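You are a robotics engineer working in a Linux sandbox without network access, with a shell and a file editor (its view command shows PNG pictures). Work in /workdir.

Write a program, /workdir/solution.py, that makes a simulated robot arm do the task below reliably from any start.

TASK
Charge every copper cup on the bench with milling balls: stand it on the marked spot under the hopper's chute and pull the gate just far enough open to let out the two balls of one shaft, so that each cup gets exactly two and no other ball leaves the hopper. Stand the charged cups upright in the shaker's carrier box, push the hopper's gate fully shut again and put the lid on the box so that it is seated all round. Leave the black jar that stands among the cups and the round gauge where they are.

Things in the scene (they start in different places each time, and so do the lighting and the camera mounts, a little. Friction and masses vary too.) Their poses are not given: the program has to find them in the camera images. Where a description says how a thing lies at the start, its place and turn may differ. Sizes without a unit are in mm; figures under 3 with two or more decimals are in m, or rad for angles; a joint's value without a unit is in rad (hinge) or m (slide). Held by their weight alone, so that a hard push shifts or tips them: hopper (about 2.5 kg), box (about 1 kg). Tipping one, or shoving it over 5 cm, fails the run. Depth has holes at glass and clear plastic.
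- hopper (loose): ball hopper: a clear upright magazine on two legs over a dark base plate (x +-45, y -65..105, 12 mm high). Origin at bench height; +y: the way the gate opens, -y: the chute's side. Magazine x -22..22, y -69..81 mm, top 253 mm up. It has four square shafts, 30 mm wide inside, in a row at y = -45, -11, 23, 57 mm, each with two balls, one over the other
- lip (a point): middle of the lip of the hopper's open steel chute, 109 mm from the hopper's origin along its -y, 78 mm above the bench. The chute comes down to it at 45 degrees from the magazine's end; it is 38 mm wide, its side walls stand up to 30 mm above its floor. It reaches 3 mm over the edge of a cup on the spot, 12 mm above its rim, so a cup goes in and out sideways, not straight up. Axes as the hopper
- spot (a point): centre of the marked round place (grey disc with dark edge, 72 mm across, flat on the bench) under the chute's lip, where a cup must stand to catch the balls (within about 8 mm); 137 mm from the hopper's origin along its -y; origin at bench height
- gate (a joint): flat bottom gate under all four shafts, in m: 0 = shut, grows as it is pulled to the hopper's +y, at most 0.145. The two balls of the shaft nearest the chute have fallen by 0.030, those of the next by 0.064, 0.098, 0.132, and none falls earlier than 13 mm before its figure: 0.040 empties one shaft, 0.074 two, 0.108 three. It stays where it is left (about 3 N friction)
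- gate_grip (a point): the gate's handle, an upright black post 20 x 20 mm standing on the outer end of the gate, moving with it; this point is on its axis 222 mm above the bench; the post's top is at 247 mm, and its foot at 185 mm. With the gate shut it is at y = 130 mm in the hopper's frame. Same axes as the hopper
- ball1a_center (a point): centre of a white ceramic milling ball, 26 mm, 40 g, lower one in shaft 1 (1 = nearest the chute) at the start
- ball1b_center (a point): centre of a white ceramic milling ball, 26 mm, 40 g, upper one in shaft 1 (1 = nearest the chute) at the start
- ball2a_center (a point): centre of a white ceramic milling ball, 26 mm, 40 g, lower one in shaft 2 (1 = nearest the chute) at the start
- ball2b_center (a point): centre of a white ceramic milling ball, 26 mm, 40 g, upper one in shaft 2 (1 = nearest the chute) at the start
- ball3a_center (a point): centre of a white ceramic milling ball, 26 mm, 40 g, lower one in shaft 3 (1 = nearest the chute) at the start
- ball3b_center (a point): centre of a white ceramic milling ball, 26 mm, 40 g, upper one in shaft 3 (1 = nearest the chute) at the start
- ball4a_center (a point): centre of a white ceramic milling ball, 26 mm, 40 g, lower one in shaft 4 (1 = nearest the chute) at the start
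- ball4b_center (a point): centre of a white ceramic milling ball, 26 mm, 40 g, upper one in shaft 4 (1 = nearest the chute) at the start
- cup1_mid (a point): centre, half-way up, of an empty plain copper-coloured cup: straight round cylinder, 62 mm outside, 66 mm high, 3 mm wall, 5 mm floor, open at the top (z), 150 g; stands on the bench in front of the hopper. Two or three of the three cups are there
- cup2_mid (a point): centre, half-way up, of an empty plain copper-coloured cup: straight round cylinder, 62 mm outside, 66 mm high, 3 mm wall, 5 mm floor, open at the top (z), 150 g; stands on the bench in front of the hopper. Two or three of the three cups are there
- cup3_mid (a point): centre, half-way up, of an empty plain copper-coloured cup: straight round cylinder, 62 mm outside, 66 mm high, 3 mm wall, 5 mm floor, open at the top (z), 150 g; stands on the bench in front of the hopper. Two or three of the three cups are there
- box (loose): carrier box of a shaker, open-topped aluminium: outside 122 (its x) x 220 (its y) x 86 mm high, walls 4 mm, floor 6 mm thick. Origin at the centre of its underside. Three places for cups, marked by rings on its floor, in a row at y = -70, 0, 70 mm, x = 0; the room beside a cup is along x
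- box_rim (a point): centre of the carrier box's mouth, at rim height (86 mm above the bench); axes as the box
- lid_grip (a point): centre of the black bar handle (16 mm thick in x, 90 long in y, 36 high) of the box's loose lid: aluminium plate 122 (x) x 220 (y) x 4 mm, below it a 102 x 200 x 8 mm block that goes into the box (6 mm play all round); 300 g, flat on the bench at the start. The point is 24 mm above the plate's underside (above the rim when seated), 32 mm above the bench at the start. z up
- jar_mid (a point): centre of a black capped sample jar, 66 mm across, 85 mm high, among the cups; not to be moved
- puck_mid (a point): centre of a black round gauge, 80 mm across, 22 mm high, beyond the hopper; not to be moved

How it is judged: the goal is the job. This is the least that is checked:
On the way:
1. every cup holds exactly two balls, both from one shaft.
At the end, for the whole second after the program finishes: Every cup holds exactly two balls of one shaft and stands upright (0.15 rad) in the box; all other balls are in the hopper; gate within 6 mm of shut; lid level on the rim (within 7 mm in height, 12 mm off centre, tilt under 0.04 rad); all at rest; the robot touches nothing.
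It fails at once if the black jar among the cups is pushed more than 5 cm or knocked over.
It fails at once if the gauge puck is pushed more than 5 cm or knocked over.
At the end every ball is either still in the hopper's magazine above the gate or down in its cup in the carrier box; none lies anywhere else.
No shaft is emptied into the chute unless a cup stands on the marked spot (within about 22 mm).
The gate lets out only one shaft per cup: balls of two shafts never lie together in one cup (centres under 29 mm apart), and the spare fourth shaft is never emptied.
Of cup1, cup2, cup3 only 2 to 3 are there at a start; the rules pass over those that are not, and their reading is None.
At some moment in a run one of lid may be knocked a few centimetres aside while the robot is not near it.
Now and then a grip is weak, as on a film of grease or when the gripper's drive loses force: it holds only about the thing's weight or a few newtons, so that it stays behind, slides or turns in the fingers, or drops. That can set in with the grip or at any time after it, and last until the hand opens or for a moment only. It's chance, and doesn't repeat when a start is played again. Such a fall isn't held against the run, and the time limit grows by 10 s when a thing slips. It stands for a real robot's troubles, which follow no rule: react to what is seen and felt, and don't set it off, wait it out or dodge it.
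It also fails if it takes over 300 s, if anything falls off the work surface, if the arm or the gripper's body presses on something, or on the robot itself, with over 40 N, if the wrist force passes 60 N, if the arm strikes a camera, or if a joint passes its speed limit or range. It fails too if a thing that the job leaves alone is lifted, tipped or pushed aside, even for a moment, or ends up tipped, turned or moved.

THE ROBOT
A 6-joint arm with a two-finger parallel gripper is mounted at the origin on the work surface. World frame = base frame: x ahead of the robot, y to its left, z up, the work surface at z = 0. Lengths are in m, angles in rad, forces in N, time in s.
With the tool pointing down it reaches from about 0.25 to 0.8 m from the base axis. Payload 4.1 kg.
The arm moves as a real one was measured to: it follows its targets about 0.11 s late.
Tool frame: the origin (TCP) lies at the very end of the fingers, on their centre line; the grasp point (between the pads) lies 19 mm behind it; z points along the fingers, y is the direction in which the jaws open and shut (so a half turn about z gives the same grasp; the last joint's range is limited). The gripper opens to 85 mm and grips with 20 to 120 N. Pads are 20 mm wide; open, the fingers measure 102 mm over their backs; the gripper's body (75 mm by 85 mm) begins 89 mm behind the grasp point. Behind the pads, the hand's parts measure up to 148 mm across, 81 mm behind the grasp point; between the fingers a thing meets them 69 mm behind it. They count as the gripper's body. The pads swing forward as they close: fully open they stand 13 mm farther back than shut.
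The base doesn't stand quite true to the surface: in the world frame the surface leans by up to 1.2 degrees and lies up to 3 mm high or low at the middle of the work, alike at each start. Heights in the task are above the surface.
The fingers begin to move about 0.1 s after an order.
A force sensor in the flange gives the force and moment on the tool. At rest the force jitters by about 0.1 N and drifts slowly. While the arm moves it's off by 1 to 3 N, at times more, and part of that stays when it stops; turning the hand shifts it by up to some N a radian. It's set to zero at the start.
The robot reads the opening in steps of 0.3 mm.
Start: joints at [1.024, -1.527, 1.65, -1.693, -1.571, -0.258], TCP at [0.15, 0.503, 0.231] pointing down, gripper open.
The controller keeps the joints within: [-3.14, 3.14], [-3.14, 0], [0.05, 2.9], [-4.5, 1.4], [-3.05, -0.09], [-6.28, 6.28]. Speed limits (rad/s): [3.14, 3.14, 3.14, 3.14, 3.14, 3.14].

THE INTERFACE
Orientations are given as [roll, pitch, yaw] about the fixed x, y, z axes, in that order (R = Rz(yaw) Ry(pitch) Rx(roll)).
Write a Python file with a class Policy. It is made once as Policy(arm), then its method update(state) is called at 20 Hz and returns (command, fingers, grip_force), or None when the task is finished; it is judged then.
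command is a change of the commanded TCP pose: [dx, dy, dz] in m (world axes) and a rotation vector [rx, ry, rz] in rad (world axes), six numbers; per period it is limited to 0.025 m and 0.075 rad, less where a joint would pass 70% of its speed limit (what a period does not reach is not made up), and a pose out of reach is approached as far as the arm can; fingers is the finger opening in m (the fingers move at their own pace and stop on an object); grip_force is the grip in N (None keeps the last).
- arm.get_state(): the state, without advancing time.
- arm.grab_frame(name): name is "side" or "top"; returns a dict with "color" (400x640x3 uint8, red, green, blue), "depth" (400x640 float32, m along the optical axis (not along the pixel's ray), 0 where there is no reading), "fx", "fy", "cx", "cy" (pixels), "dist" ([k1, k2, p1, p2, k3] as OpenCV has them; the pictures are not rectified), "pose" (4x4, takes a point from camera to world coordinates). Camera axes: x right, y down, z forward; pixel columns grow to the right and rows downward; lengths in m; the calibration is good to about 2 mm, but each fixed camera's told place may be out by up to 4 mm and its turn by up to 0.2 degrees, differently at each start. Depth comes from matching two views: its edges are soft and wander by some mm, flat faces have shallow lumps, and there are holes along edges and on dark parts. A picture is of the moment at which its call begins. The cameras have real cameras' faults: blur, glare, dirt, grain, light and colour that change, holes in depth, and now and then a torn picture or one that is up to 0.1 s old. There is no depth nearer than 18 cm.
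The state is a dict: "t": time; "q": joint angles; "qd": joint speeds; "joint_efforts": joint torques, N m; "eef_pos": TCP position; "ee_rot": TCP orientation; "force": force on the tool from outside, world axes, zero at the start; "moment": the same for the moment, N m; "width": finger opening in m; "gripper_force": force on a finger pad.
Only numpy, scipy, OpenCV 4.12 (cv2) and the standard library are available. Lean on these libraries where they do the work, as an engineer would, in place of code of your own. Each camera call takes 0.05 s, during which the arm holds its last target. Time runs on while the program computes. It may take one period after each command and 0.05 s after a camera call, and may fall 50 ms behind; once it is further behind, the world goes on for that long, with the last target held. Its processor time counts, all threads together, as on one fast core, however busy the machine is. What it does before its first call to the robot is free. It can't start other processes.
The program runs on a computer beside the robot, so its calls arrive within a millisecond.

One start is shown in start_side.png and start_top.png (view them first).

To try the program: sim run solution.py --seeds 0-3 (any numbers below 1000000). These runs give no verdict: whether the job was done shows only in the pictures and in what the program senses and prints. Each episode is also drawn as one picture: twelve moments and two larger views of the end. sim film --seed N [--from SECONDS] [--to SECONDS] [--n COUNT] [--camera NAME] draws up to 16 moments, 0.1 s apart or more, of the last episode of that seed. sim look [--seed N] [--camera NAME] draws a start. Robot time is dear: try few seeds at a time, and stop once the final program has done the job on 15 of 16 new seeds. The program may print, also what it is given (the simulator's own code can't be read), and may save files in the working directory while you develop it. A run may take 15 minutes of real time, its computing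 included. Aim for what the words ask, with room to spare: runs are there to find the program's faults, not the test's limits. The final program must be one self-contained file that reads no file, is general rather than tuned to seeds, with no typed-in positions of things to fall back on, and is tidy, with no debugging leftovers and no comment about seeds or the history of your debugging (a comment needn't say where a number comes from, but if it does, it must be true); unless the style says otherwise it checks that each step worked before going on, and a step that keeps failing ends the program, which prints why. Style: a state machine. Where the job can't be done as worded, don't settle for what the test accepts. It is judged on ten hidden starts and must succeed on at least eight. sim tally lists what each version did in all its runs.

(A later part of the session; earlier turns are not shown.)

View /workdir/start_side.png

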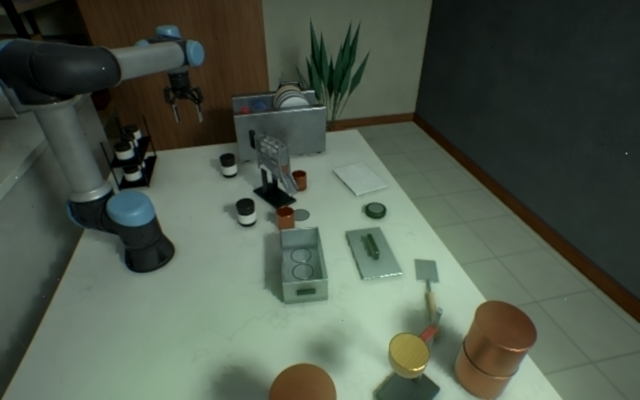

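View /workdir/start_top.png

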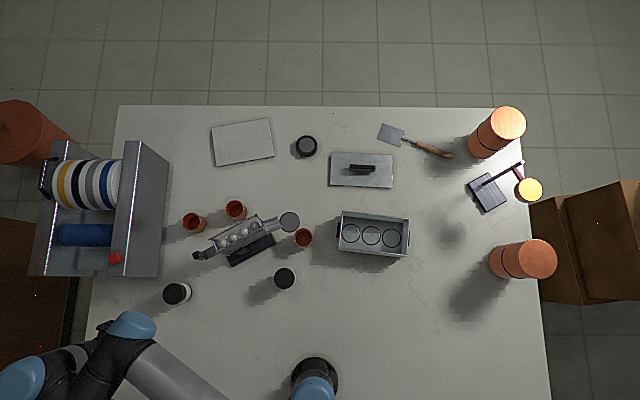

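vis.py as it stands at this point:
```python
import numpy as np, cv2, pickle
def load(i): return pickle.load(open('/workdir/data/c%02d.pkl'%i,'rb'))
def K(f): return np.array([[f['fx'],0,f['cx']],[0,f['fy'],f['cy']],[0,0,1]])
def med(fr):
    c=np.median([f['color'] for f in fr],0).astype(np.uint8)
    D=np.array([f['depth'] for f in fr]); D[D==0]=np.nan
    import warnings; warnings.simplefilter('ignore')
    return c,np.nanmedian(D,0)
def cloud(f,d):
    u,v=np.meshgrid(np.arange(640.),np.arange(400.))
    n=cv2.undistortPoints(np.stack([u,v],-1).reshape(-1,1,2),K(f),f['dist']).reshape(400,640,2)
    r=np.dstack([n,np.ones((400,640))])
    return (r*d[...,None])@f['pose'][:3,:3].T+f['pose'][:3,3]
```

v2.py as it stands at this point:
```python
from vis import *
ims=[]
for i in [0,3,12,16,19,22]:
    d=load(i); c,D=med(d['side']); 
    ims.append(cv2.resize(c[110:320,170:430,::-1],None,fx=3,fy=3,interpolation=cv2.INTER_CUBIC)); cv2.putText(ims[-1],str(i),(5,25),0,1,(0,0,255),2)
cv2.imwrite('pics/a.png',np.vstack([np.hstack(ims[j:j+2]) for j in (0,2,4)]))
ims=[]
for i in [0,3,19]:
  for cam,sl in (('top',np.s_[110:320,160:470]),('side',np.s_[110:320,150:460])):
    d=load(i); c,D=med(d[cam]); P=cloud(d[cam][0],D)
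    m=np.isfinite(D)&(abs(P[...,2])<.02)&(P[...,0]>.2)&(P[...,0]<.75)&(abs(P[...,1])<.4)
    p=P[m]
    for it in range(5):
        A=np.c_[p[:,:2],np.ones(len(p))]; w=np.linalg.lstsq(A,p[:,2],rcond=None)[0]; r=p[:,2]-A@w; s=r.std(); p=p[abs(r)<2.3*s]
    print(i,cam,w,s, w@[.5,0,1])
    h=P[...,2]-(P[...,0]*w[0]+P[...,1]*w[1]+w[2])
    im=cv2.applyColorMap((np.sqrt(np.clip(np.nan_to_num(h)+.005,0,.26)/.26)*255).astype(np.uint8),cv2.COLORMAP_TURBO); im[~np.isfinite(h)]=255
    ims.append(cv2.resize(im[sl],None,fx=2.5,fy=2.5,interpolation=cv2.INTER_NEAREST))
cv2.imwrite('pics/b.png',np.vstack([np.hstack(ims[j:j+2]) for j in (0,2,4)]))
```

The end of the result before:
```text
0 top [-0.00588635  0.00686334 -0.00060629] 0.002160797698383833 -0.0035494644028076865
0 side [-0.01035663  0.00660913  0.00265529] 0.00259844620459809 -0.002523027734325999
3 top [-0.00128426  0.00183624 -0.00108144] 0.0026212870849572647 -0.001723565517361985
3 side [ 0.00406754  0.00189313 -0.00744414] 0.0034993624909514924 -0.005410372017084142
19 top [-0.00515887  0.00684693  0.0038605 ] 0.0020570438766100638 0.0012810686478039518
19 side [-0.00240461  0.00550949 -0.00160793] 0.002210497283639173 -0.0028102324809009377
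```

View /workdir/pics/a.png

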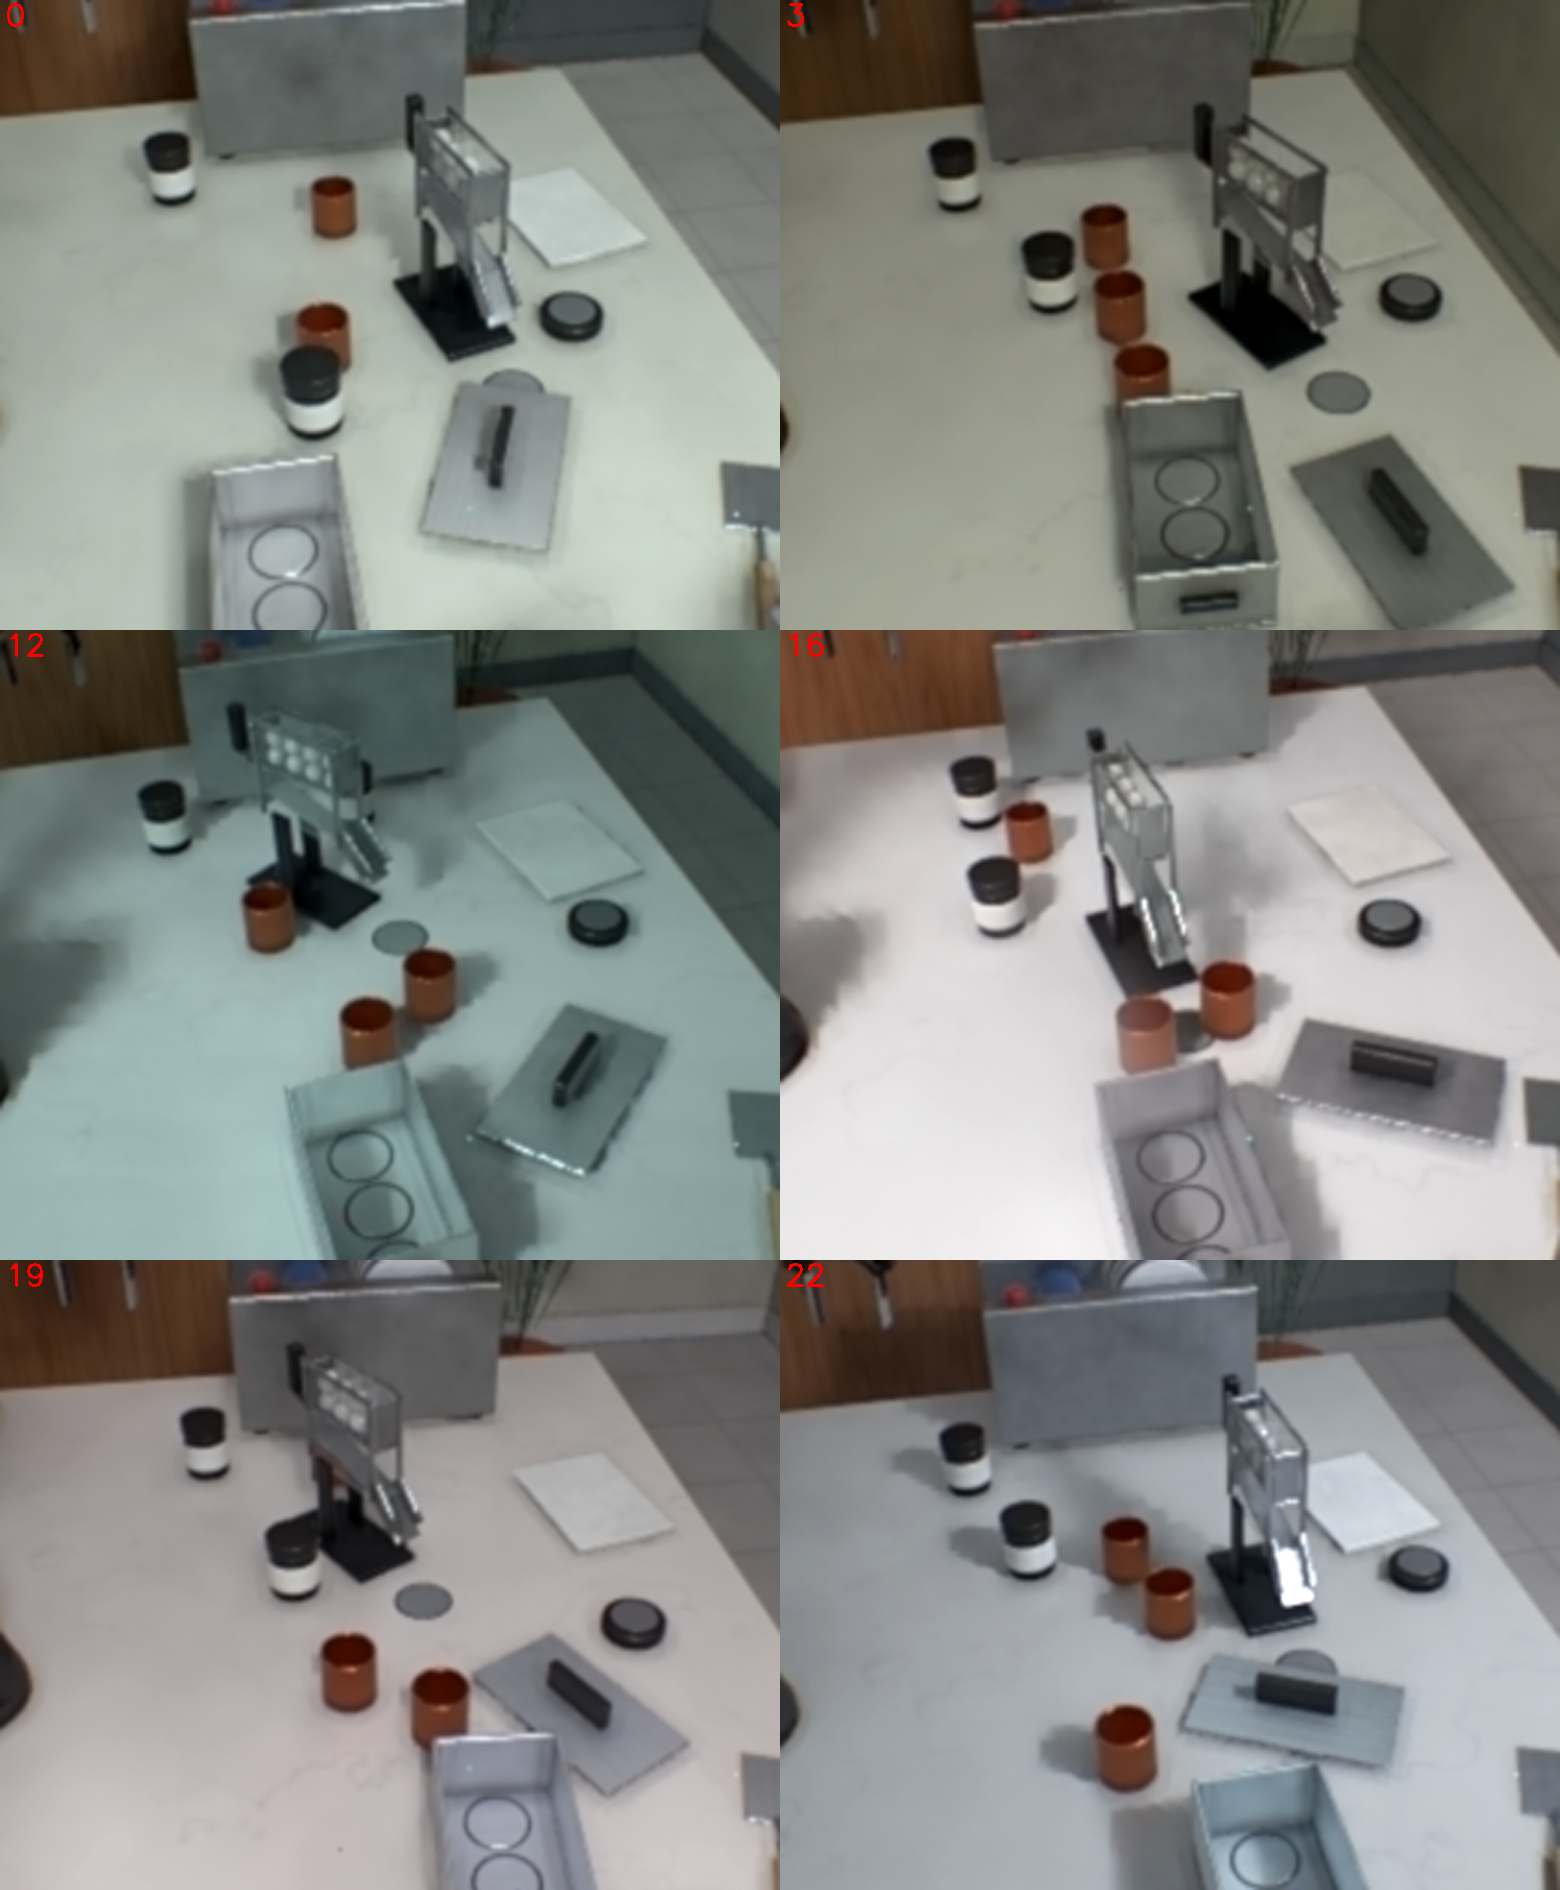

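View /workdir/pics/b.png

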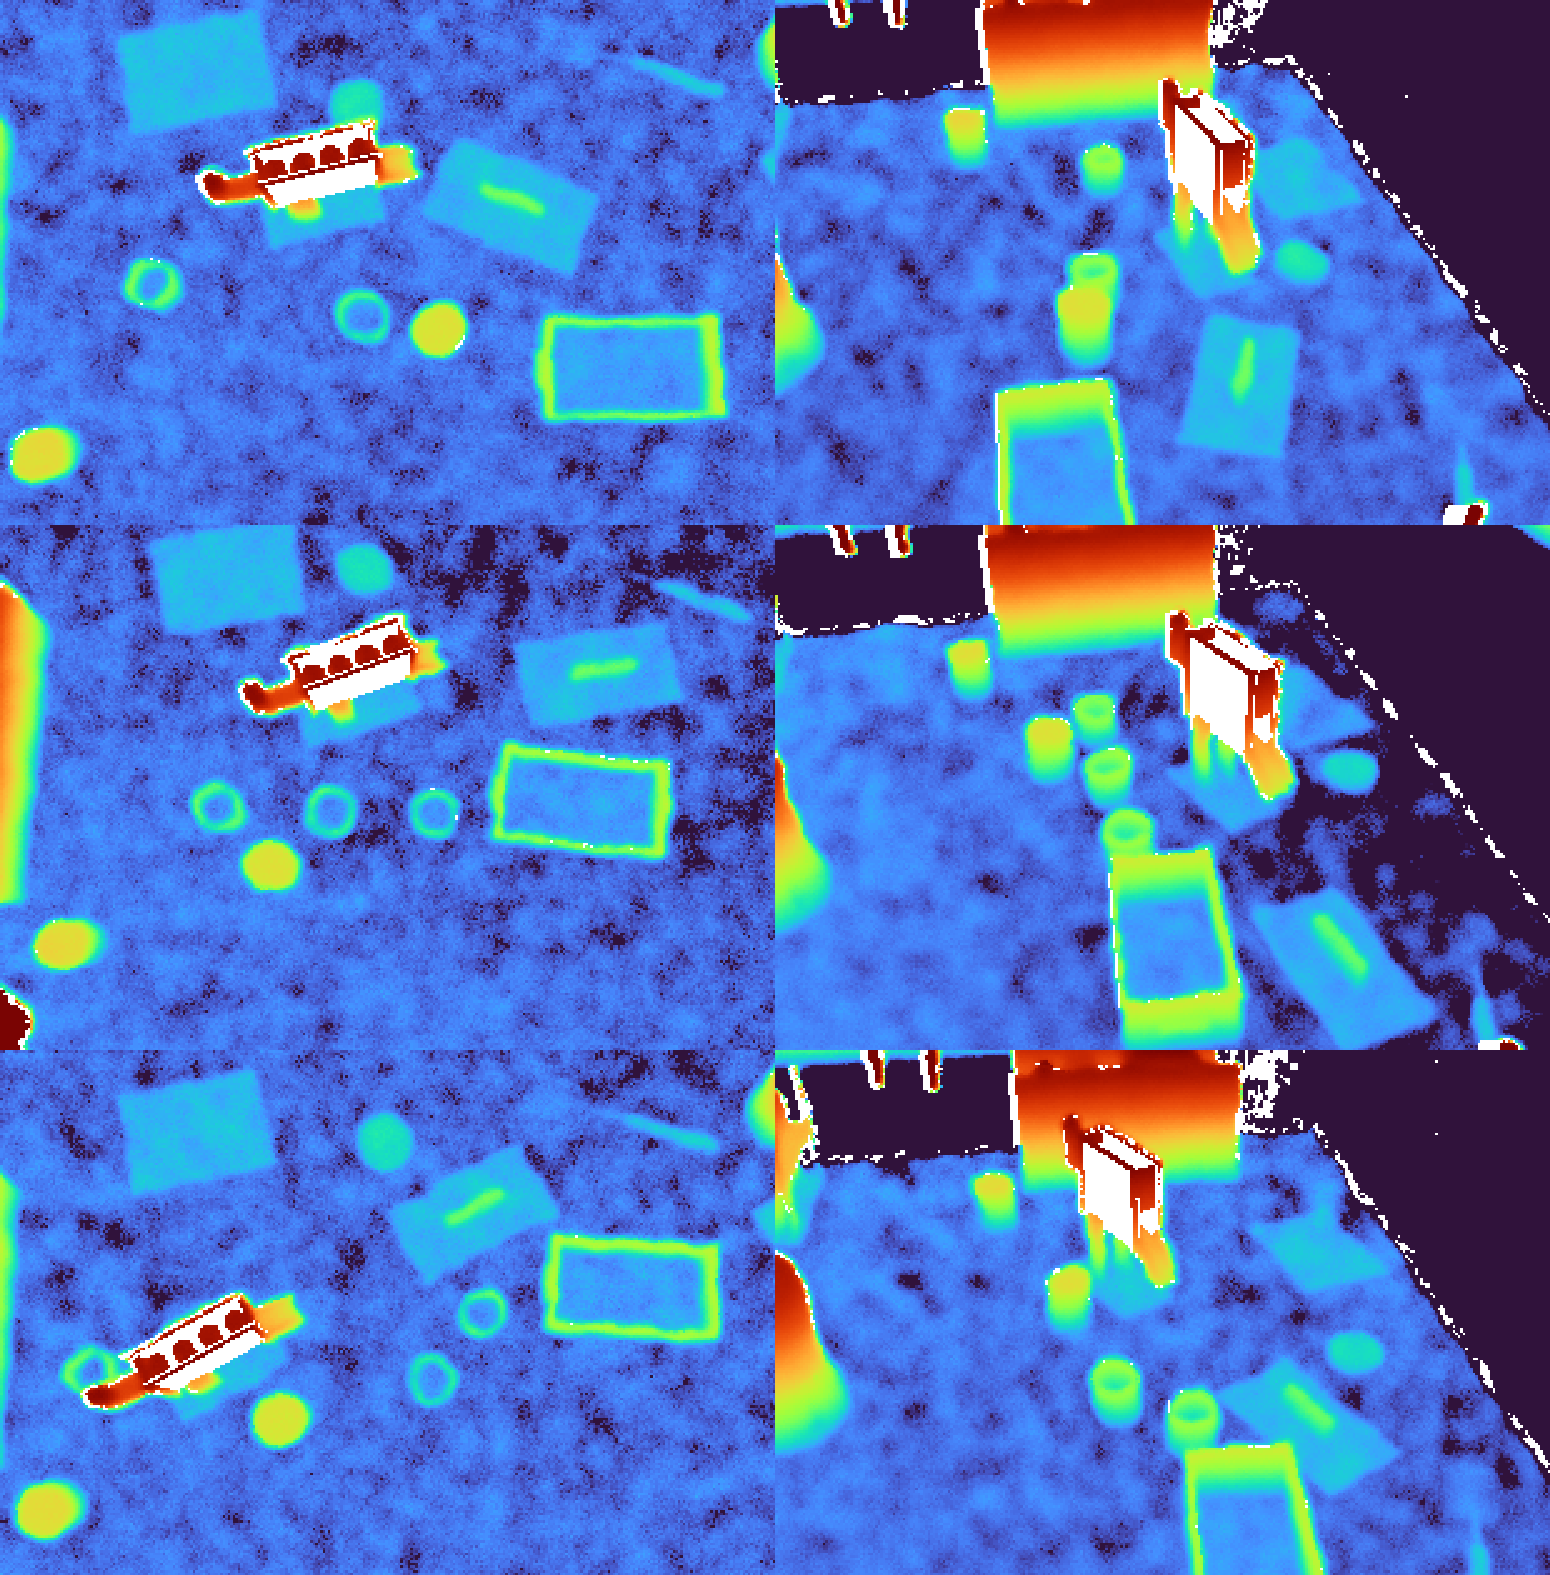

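```bash
cd /workdir; cat > v3.py <<'E'
from vis import *
from scipy import ndimage as ni
np.set_printoptions(precision=4,suppress=True)
q=np.array([ 1.0239  , -1.527096,  1.649604, -1.6932  , -1.5708  , -0.258108])
T=np.eye(4)
for t,d,a,al in zip(q,[.1625,0,0,.1333,.0997,.0996],[0,-.425,-.3922,0,0,0],[np.pi/2,0,0,np.pi/2,-np.pi/2,0]):
    c,s,ca,sa=np.cos(t),np.sin(t),np.cos(al),np.sin(al)
    T=T@np.array([[c,-s*ca,s*sa,a*c],[s,c*ca,-c*sa,a*s],[0,sa,ca,d],[0,0,0,1]]); print(T[:3,3])
W={'top':[],'side':[]}
for i in range(24):
  o=[]
  for cam in W:
    d=load(i); c,D=med(d[cam]); P=cloud(d[cam][0],D)
    m=np.isfinite(D)&(abs(P[...,2])<.02)&(P[...,0]>.1)&(P[...,0]<.8)&(abs(P[...,1])<.5)
    p=P[m]
    for it in range(6):
        A=np.c_[p[:,0]-.5,p[:,1],np.ones(len(p))]; w=np.linalg.lstsq(A,p[:,2],rcond=None)[0]; r=p[:,2]-A@w; s=r.std(); p=p[abs(r)<2.5*s]
    W[cam].append(w)
    h=P[...,2]-((P[...,0]-.5)*w[0]+P[...,1]*w[1]+w[2])
    if cam=='top':
        m=(h>.075)&(h<.1)&(np.hypot(P[...,0]-.27,P[...,1]-.45)<.08)
        print(i,w,P[m].mean(0),np.median(h[m]),m.sum(), [round(float(np.abs(f['color'].astype(float)-c).mean()),1) for f in d[cam]])
for c in W: print(c,np.mean(W[c],0),np.std(W[c],0))
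ims=[]
for i,(y,x) in [(3,(135,250)),(9,(145,230)),(16,(195,235)),(3,(195,340)),(9,(140,340)),(11,(210,340))]:
    d=load(i); c,D=med(d['top'])
    ims.append(cv2.resize(c[y:y+70,x:x+125,::-1],None,fx=6,fy=6,interpolation=cv2.INTER_CUBIC))
cv2.imwrite('pics/a.png',np.hstack([np.vstack(ims[:3]),np.vstack(ims[3:])]))
d=load(3); c,D=med(d['top']); P=cloud(d['top'][0],D); m=np.isfinite(D)
H=np.zeros((300,400)); ij=np.c_[(1.1-P[m][:,0])/.005,(1-P[m][:,1])/.005].astype(int); ok=(ij>=0).all(1)&(ij<[300,400]).all(1)
np.maximum.at(H,tuple(ij[ok].T),P[m][ok,2]+.02)
im=cv2.resize(cv2.applyColorMap((np.clip(H/.5,0,1)*255).astype(np.uint8),cv2.COLORMAP_TURBO),None,fx=3,fy=3,interpolation=0)
for k in range(-10,11):
    cv2.line(im,(600-60*k,0),(600-60*k,900),(90,90,90)); cv2.putText(im,'%.1f'%(k/10),(600-60*k,12),0,.4,(255,255,255))
    cv2.line(im,(0,660-60*k),(1200,660-60*k),(90,90,90)); cv2.putText(im,'%.1f'%(k/10),(0,660-60*k),0,.4,(255,255,255))
cv2.imwrite('pics/b.png',im)
E
python3 v3.py
```

View /workdir/pics/a.png

View /workdir/pics/b.png

```text
[0.     0.     0.1625]
[-0.0097 -0.0159  0.5871]
[-0.2121 -0.3483  0.5392]
[-0.0982 -0.4177  0.5392]
[-0.1501 -0.5028  0.5392]
[-0.1501 -0.5028  0.4396]
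0 [-0.0055  0.0077 -0.0038] [0.2741 0.4356 0.0889] 0.08903721172782023 303 [1.8, 1.8, 1.8, 1.8, 1.8, 1.8, 1.8, 1.8]
1 [-0.0069  0.0102  0.0019] [0.2695 0.4406 0.0957] 0.08896812511941463 319 [1.6, 1.6, 1.6, 1.6, 1.6, 1.6, 1.6, 1.6]
2 [-0.0031  0.006   0.0062] [0.2764 0.4345 0.0975] 0.08918337919420953 347 [5.2, 5.4, 5.2, 5.3, 5.3, 5.2, 5.4, 5.2]
3 [-0.0043  0.0041 -0.0024] [0.2712 0.4366 0.0887] 0.08917356922193793 270 [2.2, 2.2, 2.2, 2.2, 2.2, 2.2, 2.2, 2.2]
4 [-0.0075  0.0063 -0.0057] [0.2713 0.4361 0.087 ] 0.08965925865108734 302 [3.1, 4.1, 2.8, 3.5, 3.5, 2.8, 4.1, 3.1]
5 [-0.0051  0.0066  0.0016] [0.2726 0.4357 0.0941] 0.0896243765789872 317 [1.6, 1.6, 1.6, 1.6, 1.6, 1.6, 1.6, 1.6]
6 [-0.005   0.0028 -0.0035] [0.2677 0.4378 0.0866] 0.08907674454441837 317 [5.5, 5.7, 5.4, 5.6, 5.6, 5.4, 5.8, 5.5]
7 [-0.0039  0.0057  0.0004] [0.2686 0.4326 0.0905] 0.08795057120197891 312 [1.9, 1.9, 1.9, 1.9, 1.9, 1.9, 1.9, 1.9]
8 [-0.0048  0.0072 -0.0028] [0.2724 0.4369 0.0897] 0.08970897076586172 321 [3.8, 5.4, 3.5, 4.4, 4.3, 3.4, 5.2, 3.9]
9 [-0.004   0.0061 -0.0038] [0.2767 0.44   0.0874] 0.08889284786455147 283 [8.5, 8.5, 8.5, 8.5, 8.5, 8.5, 8.5, 8.5]
10 [-0.0059  0.0089  0.0002] [0.2733 0.4335 0.0935] 0.08929547202096438 279 [2.2, 2.2, 2.2, 2.2, 2.2, 2.2, 2.2, 2.2]
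11 [-0.0074  0.0057  0.0021] [0.2641 0.4336 0.0929] 0.08760062900450963 280 [11.6, 17.3, 9.5, 13.9, 14.7, 9.6, 17.8, 12.1]
12 [-0.004   0.0082 -0.0037] [0.2727 0.4387 0.0892] 0.08976782253979268 314 [2.3, 2.3, 2.3, 2.3, 2.3, 2.3, 2.3, 2.3]
13 [-0.0046  0.0056 -0.002 ] [0.2747 0.4381 0.0886] 0.08795689679524933 304 [5.3, 5.4, 5.4, 5.3, 5.4, 5.4, 5.4, 5.4]
14 [-0.0059  0.0054 -0.0012] [0.2671 0.441  0.0894] 0.08827382405711567 310 [8.4, 13.3, 7.1, 10.4, 9.7, 7.1, 12.7, 8.2]
15 [-0.0066  0.0075 -0.007 ] [0.2693 0.4415 0.0855] 0.08928830407920911 279 [2.1, 2.1, 2.1, 2.1, 2.1, 2.1, 2.1, 2.1]
16 [-0.0058  0.0043 -0.003 ] [0.2699 0.4333 0.0862] 0.08735792941510731 295 [5.1, 5.1, 5.1, 5.1, 5.1, 5.1, 5.1, 5.1]
17 [-0.0079  0.0081 -0.0005] [0.2668 0.4396 0.0927] 0.08937716470299407 261 [2.9, 3.7, 2.6, 3.3, 3.2, 2.6, 3.8, 2.9]
18 [-0.0057  0.0078 -0.0096] [0.2722 0.4401 0.0841] 0.09046509575228678 310 [1.8, 1.8, 1.8, 1.8, 1.8, 1.8, 1.8, 1.8]
19 [-0.0053  0.0071  0.0012] [0.2711 0.4381 0.0921] 0.08792656224363131 304 [1.8, 1.8, 1.8, 1.8, 1.8, 1.8, 1.8, 1.8]
20 [-0.0071  0.0033 -0.0011] [0.2703 0.4327 0.0885] 0.08789302436980849 294 [12.5, 19.0, 10.4, 14.9, 15.7, 10.6, 19.6, 12.8]
21 [-0.0045  0.0093  0.0004] [0.2765 0.442  0.0943] 0.09012386824815716 342 [1.9, 2.0, 1.9, 2.0, 2.0, 1.9, 2.0, 1.9]
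22 [-0.0043  0.008  -0.0007] [0.2696 0.4345 0.0927] 0.09039329261773747 325 [8.7, 13.9, 7.5, 10.6, 11.1, 7.4, 14.1, 9.1]
23 [-0.0054  0.006  -0.0073] [0.273  0.437  0.0843] 0.0889641140055871 286 [1.9, 1.9, 1.9, 1.9, 1.9, 1.9, 1.9, 1.9]
top [-0.0054  0.0066 -0.0018] [0.0012 0.0018 0.0034]
side [-0.006   0.0069 -0.0013] [0.0019 0.0018 0.0032]
```

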